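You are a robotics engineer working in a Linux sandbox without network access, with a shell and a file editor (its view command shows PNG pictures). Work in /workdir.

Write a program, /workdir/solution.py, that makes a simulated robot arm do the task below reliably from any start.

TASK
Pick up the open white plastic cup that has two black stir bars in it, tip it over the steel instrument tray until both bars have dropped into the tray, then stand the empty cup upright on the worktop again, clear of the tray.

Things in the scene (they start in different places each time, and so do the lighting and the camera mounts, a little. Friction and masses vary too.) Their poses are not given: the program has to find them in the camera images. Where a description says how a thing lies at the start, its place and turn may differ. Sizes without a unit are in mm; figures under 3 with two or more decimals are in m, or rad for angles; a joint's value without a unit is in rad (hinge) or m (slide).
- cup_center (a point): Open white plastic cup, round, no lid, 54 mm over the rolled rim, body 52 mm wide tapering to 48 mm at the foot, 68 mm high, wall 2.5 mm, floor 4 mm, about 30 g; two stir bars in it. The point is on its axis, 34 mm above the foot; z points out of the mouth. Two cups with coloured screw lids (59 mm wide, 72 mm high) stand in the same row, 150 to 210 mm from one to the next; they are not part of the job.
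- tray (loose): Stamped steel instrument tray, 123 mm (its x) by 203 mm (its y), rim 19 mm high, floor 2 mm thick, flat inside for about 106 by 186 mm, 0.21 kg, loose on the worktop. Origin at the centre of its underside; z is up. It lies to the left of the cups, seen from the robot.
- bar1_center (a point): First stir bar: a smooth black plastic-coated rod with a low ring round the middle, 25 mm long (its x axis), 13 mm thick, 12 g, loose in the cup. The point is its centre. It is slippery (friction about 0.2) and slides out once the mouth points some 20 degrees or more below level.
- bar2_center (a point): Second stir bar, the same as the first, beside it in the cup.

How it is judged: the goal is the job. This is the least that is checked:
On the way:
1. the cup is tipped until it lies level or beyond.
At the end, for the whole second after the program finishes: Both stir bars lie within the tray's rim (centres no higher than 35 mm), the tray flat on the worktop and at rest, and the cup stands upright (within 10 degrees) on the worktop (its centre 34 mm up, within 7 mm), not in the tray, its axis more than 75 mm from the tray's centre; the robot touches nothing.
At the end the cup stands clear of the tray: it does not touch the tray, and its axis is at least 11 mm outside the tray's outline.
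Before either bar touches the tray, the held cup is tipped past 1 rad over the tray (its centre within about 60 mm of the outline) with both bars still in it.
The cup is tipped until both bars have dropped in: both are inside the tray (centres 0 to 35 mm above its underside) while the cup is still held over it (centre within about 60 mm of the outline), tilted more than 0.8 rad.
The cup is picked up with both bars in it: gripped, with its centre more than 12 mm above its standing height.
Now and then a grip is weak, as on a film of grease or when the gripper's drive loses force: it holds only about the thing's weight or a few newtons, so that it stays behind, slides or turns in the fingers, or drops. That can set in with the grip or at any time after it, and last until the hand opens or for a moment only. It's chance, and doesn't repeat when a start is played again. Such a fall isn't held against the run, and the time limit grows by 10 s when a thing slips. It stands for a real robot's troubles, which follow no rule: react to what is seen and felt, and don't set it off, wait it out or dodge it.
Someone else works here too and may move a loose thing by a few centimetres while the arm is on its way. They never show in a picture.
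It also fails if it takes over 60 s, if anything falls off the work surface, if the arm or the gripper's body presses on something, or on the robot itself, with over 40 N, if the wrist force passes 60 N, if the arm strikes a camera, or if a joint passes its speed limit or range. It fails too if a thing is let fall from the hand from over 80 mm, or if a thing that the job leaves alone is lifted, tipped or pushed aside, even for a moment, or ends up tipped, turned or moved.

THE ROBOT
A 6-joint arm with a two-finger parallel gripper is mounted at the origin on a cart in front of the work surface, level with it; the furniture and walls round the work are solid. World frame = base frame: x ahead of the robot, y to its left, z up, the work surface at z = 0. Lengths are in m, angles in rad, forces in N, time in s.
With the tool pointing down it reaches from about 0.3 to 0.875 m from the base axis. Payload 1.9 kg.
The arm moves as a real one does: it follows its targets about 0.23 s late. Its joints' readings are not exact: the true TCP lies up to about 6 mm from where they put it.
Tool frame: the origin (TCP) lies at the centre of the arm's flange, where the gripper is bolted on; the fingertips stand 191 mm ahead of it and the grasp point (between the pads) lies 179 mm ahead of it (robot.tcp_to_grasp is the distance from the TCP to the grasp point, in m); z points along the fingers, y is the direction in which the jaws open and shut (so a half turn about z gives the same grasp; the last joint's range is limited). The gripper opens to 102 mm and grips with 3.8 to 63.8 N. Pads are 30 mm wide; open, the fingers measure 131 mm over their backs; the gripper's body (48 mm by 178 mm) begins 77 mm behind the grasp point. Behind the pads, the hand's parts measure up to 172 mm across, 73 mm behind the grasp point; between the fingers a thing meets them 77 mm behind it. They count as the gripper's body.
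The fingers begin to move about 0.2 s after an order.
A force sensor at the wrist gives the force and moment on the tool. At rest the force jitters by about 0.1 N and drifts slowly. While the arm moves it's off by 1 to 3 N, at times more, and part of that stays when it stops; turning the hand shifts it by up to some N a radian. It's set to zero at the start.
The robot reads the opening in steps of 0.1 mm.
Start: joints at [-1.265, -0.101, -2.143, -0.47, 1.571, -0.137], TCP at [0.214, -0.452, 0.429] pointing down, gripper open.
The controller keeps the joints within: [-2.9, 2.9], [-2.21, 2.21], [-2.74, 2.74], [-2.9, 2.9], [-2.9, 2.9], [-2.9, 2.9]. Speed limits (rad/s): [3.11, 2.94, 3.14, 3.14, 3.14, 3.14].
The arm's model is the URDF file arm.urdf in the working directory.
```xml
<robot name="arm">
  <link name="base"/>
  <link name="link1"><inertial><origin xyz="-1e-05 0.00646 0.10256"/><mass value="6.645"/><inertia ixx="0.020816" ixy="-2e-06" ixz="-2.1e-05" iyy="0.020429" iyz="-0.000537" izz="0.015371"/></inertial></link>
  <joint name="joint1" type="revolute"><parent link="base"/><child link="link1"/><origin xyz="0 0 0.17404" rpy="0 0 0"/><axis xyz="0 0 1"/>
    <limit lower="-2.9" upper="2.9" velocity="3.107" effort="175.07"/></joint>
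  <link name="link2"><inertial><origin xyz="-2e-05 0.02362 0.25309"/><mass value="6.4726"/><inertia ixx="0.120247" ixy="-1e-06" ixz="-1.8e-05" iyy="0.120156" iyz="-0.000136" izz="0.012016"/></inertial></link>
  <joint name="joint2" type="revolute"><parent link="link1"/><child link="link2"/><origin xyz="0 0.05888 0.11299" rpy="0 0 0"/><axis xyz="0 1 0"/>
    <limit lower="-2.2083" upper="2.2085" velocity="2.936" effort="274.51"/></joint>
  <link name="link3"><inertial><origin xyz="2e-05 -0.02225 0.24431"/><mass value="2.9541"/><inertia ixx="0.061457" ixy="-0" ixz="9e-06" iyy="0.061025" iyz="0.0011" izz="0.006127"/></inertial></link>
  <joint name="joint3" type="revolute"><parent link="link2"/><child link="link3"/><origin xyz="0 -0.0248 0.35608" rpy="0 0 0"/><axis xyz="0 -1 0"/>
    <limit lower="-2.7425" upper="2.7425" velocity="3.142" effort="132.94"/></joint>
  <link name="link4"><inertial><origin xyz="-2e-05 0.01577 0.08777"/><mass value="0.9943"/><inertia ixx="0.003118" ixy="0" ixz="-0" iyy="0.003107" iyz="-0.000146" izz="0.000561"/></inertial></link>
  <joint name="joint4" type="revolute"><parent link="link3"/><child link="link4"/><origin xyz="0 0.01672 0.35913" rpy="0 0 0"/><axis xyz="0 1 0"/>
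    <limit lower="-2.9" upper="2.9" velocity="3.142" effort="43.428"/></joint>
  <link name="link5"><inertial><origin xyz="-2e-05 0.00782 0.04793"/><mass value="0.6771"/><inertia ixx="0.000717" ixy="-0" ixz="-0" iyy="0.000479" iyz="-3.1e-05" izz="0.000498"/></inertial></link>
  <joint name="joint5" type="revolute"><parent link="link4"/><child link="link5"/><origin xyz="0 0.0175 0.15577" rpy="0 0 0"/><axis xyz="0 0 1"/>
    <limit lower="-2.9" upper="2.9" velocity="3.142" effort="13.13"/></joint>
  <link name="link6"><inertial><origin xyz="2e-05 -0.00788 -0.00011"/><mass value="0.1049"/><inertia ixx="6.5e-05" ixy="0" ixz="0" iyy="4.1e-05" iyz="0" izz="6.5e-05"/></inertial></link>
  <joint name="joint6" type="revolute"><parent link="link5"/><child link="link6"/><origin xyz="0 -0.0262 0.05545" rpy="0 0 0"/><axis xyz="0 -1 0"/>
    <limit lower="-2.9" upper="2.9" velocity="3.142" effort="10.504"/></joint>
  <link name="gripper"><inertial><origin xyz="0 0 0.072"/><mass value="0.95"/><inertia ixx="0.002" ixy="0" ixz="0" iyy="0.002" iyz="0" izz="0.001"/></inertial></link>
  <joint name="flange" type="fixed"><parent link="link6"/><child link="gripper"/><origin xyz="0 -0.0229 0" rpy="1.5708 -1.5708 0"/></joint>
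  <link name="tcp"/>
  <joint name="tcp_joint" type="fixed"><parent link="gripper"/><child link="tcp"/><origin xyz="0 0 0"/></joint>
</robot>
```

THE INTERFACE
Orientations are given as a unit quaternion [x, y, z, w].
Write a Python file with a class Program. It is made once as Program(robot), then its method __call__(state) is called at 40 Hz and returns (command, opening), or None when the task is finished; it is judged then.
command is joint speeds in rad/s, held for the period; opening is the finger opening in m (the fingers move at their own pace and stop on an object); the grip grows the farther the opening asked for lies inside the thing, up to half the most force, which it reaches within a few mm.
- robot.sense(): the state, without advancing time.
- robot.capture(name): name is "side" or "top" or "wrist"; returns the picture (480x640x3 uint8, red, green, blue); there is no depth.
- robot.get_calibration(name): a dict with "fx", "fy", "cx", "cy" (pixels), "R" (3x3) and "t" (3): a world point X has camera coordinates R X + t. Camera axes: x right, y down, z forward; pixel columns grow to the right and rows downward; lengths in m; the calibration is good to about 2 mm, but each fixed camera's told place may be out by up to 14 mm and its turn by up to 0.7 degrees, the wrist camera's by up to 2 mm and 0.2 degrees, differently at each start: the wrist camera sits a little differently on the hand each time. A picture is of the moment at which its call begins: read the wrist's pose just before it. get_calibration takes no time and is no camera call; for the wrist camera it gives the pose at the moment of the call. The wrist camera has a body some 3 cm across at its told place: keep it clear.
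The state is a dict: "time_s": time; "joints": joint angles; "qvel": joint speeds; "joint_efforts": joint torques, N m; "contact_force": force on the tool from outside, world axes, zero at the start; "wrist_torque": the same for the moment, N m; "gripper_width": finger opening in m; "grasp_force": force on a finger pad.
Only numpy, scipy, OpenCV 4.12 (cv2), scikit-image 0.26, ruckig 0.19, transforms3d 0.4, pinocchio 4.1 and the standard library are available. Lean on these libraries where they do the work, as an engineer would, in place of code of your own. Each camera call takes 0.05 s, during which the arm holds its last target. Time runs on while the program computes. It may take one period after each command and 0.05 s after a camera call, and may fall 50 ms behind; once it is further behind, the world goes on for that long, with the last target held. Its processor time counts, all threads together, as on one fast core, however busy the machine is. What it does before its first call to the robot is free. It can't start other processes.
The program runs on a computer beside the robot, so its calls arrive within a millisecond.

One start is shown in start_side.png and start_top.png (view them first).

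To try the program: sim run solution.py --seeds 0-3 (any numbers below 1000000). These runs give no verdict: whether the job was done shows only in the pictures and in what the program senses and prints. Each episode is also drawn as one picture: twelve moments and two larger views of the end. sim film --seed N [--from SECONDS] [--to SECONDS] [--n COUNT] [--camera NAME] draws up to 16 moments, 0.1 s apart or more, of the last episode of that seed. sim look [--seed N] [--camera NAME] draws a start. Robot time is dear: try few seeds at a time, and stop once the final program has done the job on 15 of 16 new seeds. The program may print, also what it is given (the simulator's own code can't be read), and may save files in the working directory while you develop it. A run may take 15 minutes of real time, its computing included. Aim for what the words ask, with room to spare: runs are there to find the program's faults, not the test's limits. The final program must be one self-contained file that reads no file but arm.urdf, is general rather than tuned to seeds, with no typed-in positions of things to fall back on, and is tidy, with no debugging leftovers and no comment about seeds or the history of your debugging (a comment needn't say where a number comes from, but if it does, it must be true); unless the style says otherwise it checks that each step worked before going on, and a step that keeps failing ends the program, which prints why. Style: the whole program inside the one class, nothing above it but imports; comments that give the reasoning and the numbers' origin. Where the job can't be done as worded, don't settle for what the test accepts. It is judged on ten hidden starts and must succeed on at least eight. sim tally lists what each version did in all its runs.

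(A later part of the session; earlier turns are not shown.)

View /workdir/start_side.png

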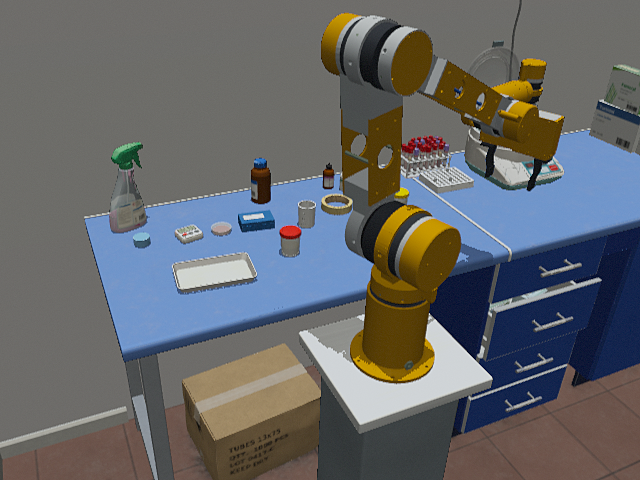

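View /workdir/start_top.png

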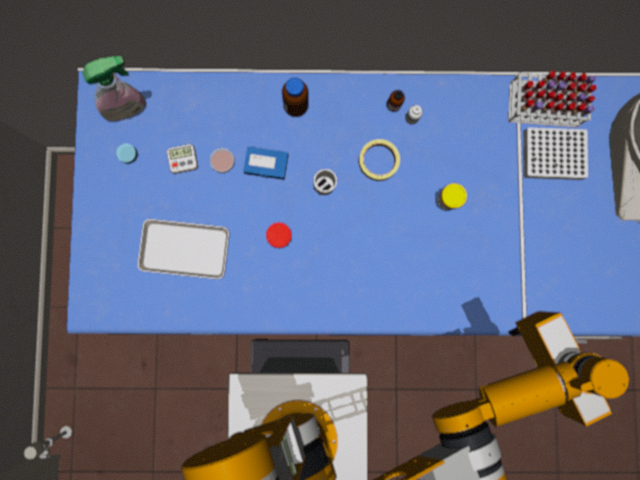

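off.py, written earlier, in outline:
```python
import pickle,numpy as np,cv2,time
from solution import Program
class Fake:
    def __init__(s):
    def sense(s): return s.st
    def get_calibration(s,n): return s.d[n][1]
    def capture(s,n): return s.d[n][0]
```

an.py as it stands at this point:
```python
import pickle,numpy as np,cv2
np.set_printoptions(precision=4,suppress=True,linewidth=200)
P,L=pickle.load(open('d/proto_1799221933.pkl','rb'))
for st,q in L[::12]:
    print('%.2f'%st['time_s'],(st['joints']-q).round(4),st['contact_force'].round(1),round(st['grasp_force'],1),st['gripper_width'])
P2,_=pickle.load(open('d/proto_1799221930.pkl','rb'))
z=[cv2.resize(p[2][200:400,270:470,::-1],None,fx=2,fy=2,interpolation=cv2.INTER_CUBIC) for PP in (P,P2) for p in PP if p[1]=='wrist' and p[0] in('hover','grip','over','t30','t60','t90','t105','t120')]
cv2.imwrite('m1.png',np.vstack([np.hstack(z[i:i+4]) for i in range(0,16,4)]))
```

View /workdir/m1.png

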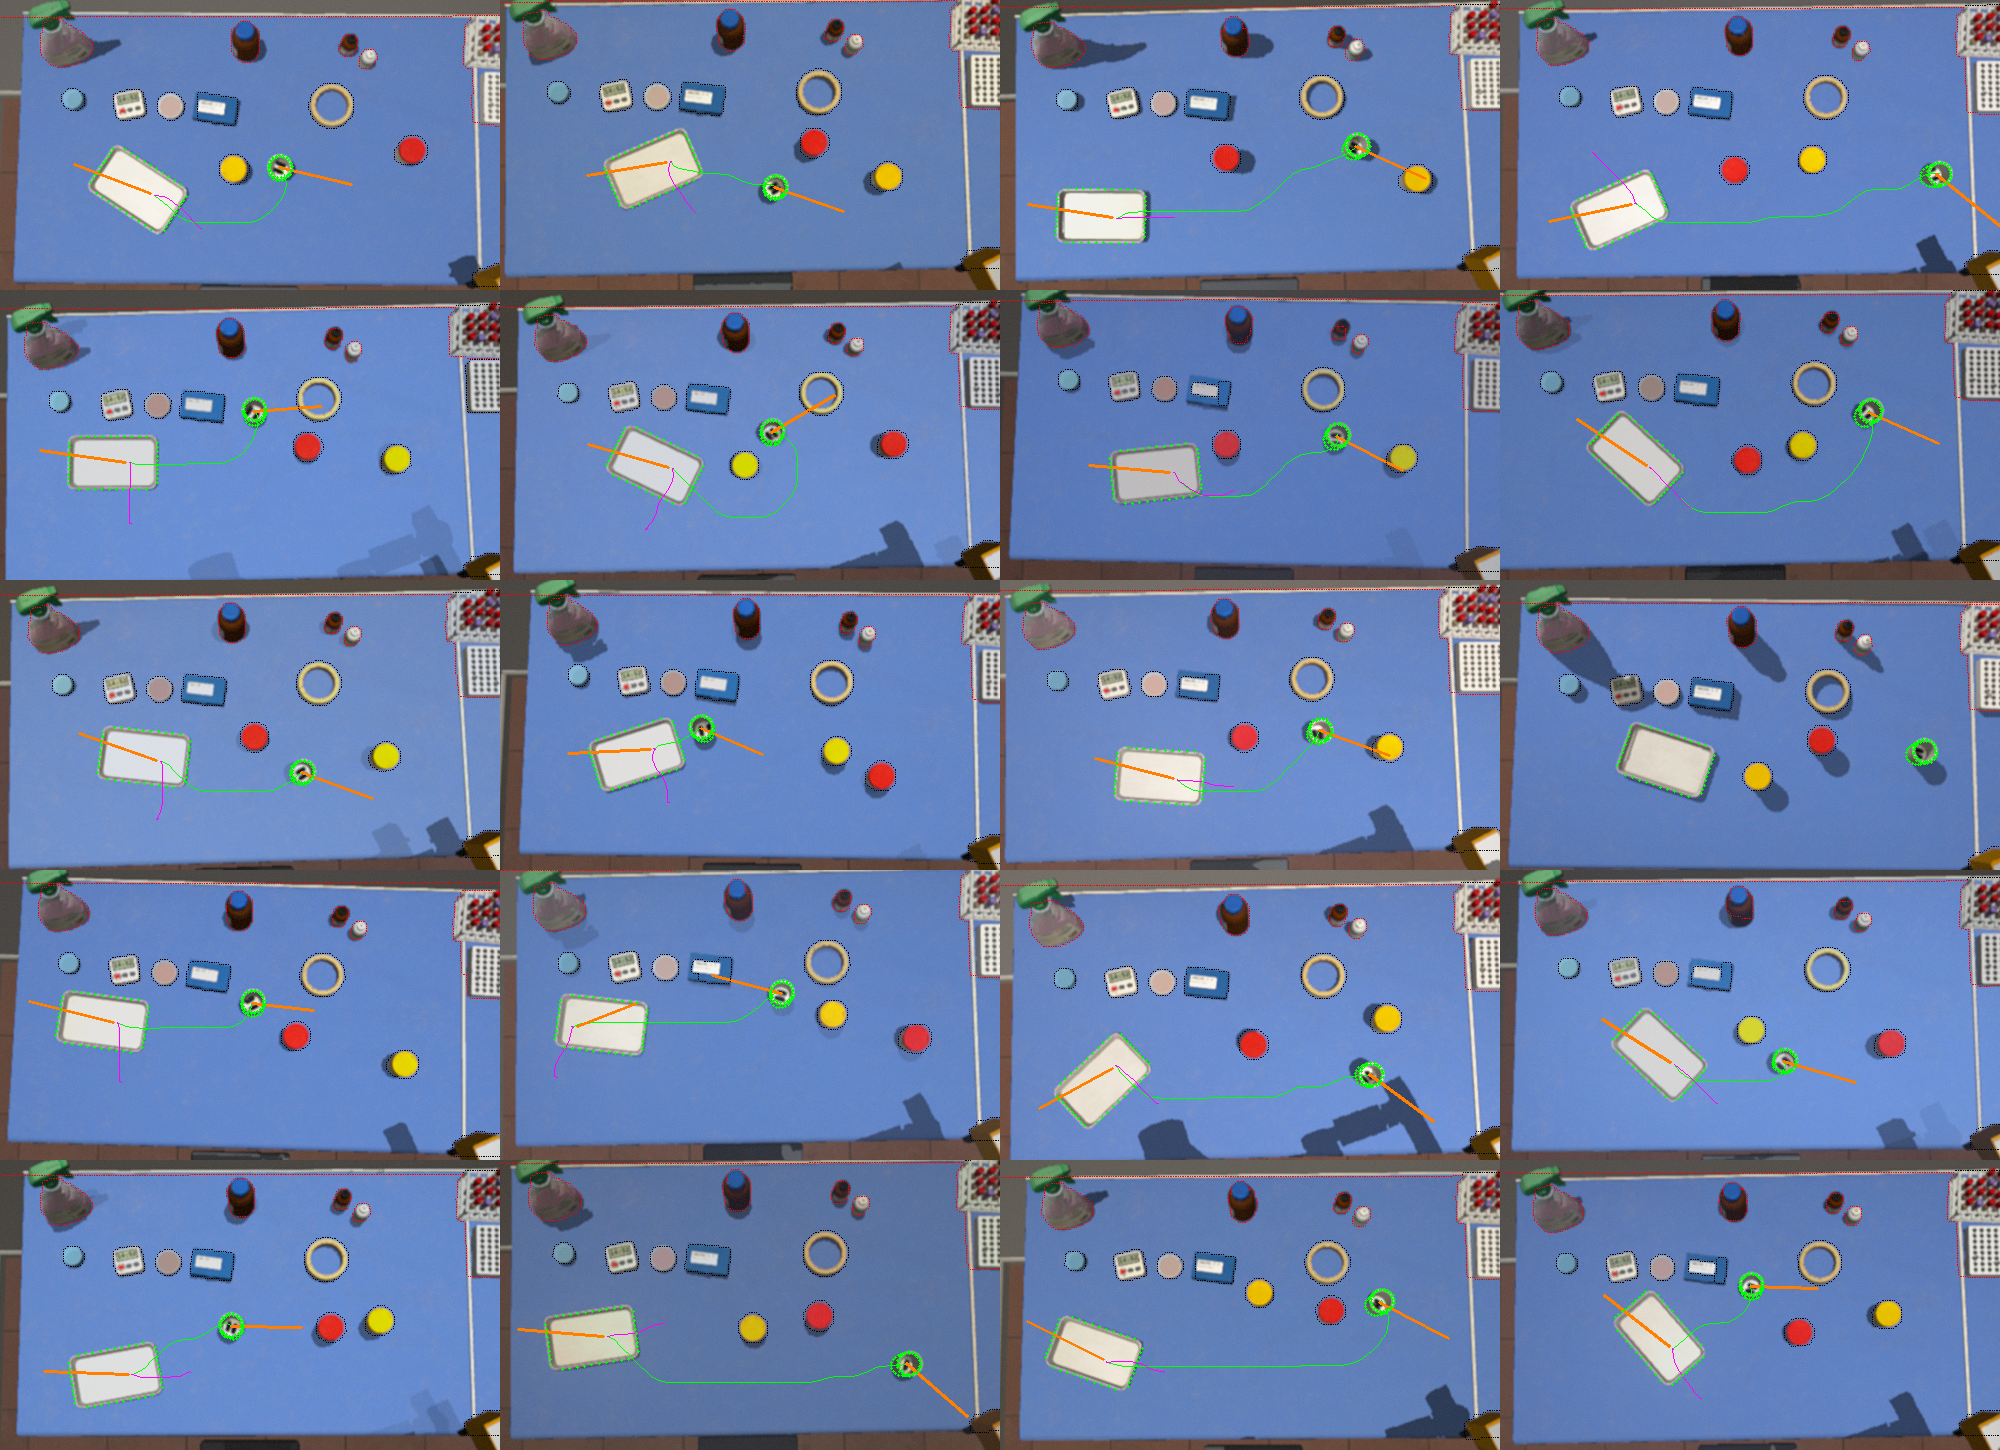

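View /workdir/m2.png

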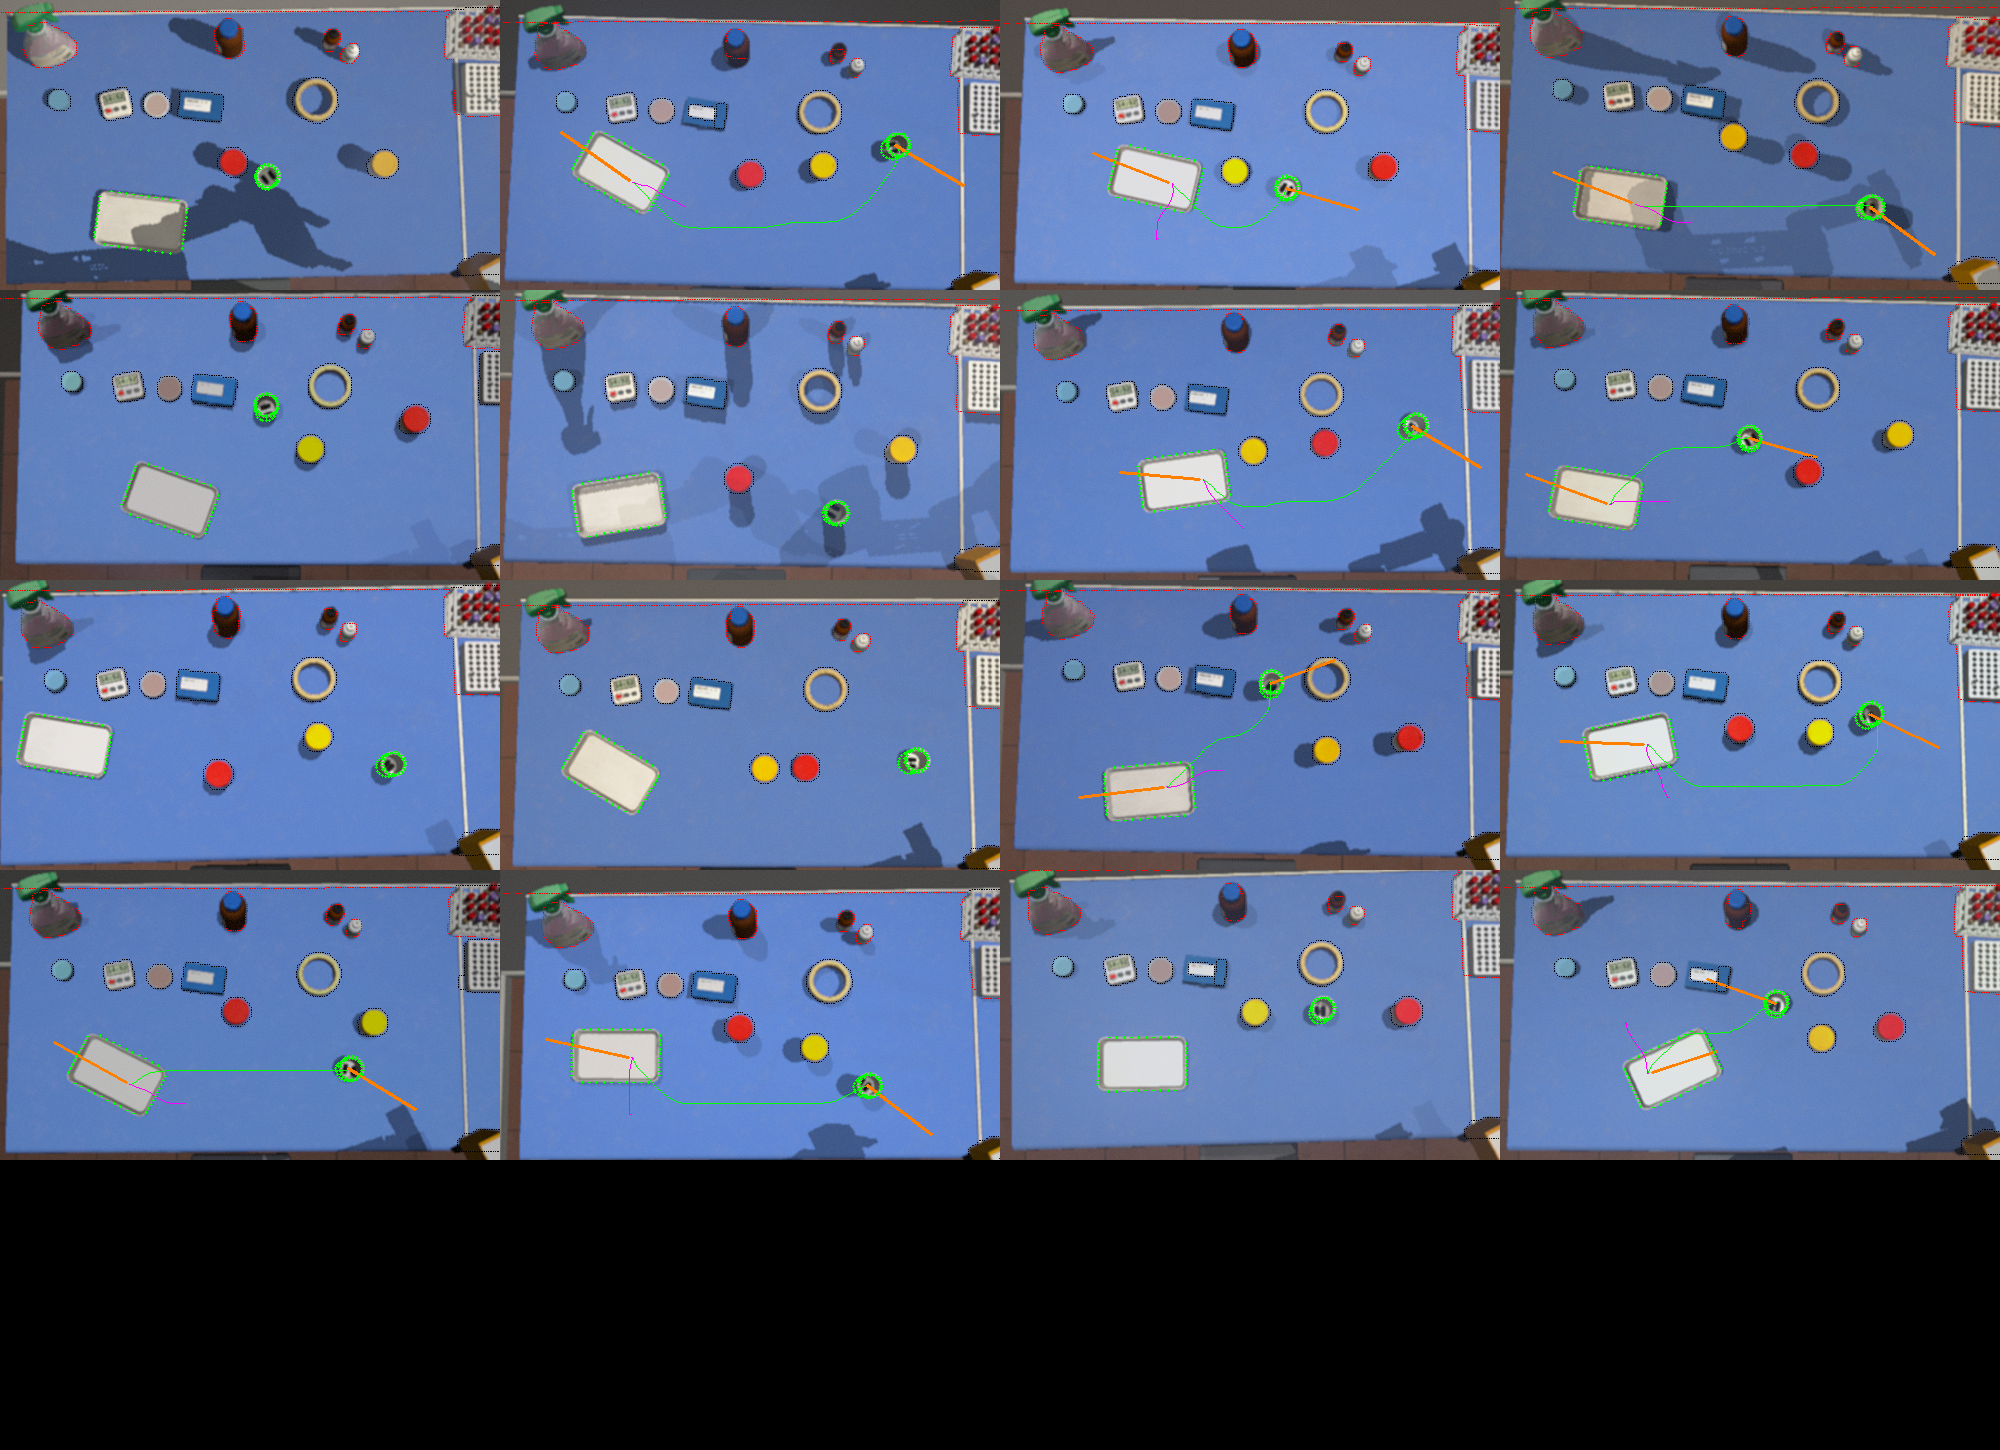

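```bash
cd /workdir; cat > an.py <<'E'
from off import *
p=Program(Fake())
for r in (.32,.35,.38,.41,.45):
  for pitch in (1.0,.8):
    o=[]
    for b in (1.0,1.2,1.4,1.6,1.8,2.0,-1.2,-1.4,-1.6,-1.8,-2):
        q=p.solve(np.array([r,0,.076,b,pitch]))
        o.append('  --------  ' if q is None else '%.2f/%.2f/%.2f'%(-q[2],np.linalg.norm(p.joint_origins(q)[3:,:2],axis=1).min(),p.joint_origins(q)[3,2]))
    print(r,pitch,*o)
out=[]
for i in (7,24,37,38,23,28):
    f=cv2.GaussianBlur(cv2.imread(f'pics/look_{i}.png')[60:330,70:520].astype(np.float32),(0,0),.8);b,g,r=f.transpose(2,0,1);t=f.sum(2)+10
    B=(b-r)/t;G=(g-(r+b)/2)/t;e=G-np.median(G)*B/np.median(B)
    out.append(np.dstack([abs(e)>.015,abs(e)>.02,abs(e)>.028]).astype(np.uint8)*255)
cv2.imwrite('m1.png',np.vstack([np.hstack(out[:3]),np.hstack(out[3:])]))
E
python an.py
```

View /workdir/m1.png

```text
0.32 1.0   --------     --------   2.61/0.19/0.34 2.47/0.23/0.35 2.34/0.27/0.36 2.23/0.31/0.37   --------     --------   2.60/0.20/0.31 2.45/0.24/0.33 2.32/0.29/0.35
0.32 0.8   --------     --------     --------   2.60/0.19/0.35 2.49/0.22/0.36 2.39/0.25/0.37   --------     --------     --------   2.58/0.20/0.33 2.47/0.24/0.34
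0.35 1.0   --------     --------   2.56/0.21/0.33 2.41/0.25/0.35 2.27/0.30/0.36 2.16/0.33/0.37   --------     --------   2.54/0.22/0.30 2.38/0.27/0.33 2.24/0.31/0.35
0.35 0.8   --------     --------     --------   2.54/0.21/0.35 2.42/0.25/0.36 2.31/0.28/0.37   --------     --------   2.63/0.19/0.29 2.51/0.23/0.32 2.39/0.26/0.34
0.38 1.0   --------     --------   2.50/0.23/0.33 2.34/0.28/0.34 2.20/0.32/0.36 2.07/0.36/0.36 2.65/0.15/0.19 2.61/0.19/0.25 2.47/0.24/0.30 2.30/0.29/0.33 2.15/0.34/0.34
0.38 0.8   --------     --------   2.60/0.19/0.32 2.47/0.24/0.34 2.35/0.27/0.36 2.23/0.31/0.37   --------   2.65/0.18/0.25 2.55/0.21/0.29 2.43/0.25/0.32 2.31/0.29/0.34
0.41 1.0   --------   2.62/0.19/0.29 2.44/0.25/0.32 2.28/0.30/0.34 2.12/0.35/0.35 1.99/0.39/0.36 2.57/0.18/0.18 2.53/0.22/0.24 2.39/0.27/0.29 2.22/0.32/0.32 2.07/0.36/0.34
0.41 0.8   --------     --------   2.53/0.22/0.31 2.40/0.26/0.34 2.27/0.30/0.35 2.15/0.33/0.37 2.62/0.17/0.21 2.57/0.20/0.25 2.47/0.24/0.29 2.34/0.28/0.32 2.22/0.32/0.34
0.45 1.0 2.63/0.17/0.21 2.53/0.22/0.27 2.35/0.28/0.31 2.18/0.33/0.33 2.02/0.38/0.35 1.87/0.42/0.36 2.47/0.21/0.17 2.43/0.25/0.23 2.29/0.30/0.29 2.11/0.35/0.32 1.95/0.40/0.34
0.45 0.8 2.63/0.18/0.23 2.56/0.21/0.27 2.43/0.25/0.30 2.30/0.29/0.33 2.16/0.33/0.35 2.04/0.37/0.36 2.51/0.21/0.20 2.46/0.24/0.24 2.36/0.28/0.28 2.23/0.32/0.32 2.10/0.35/0.34
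```

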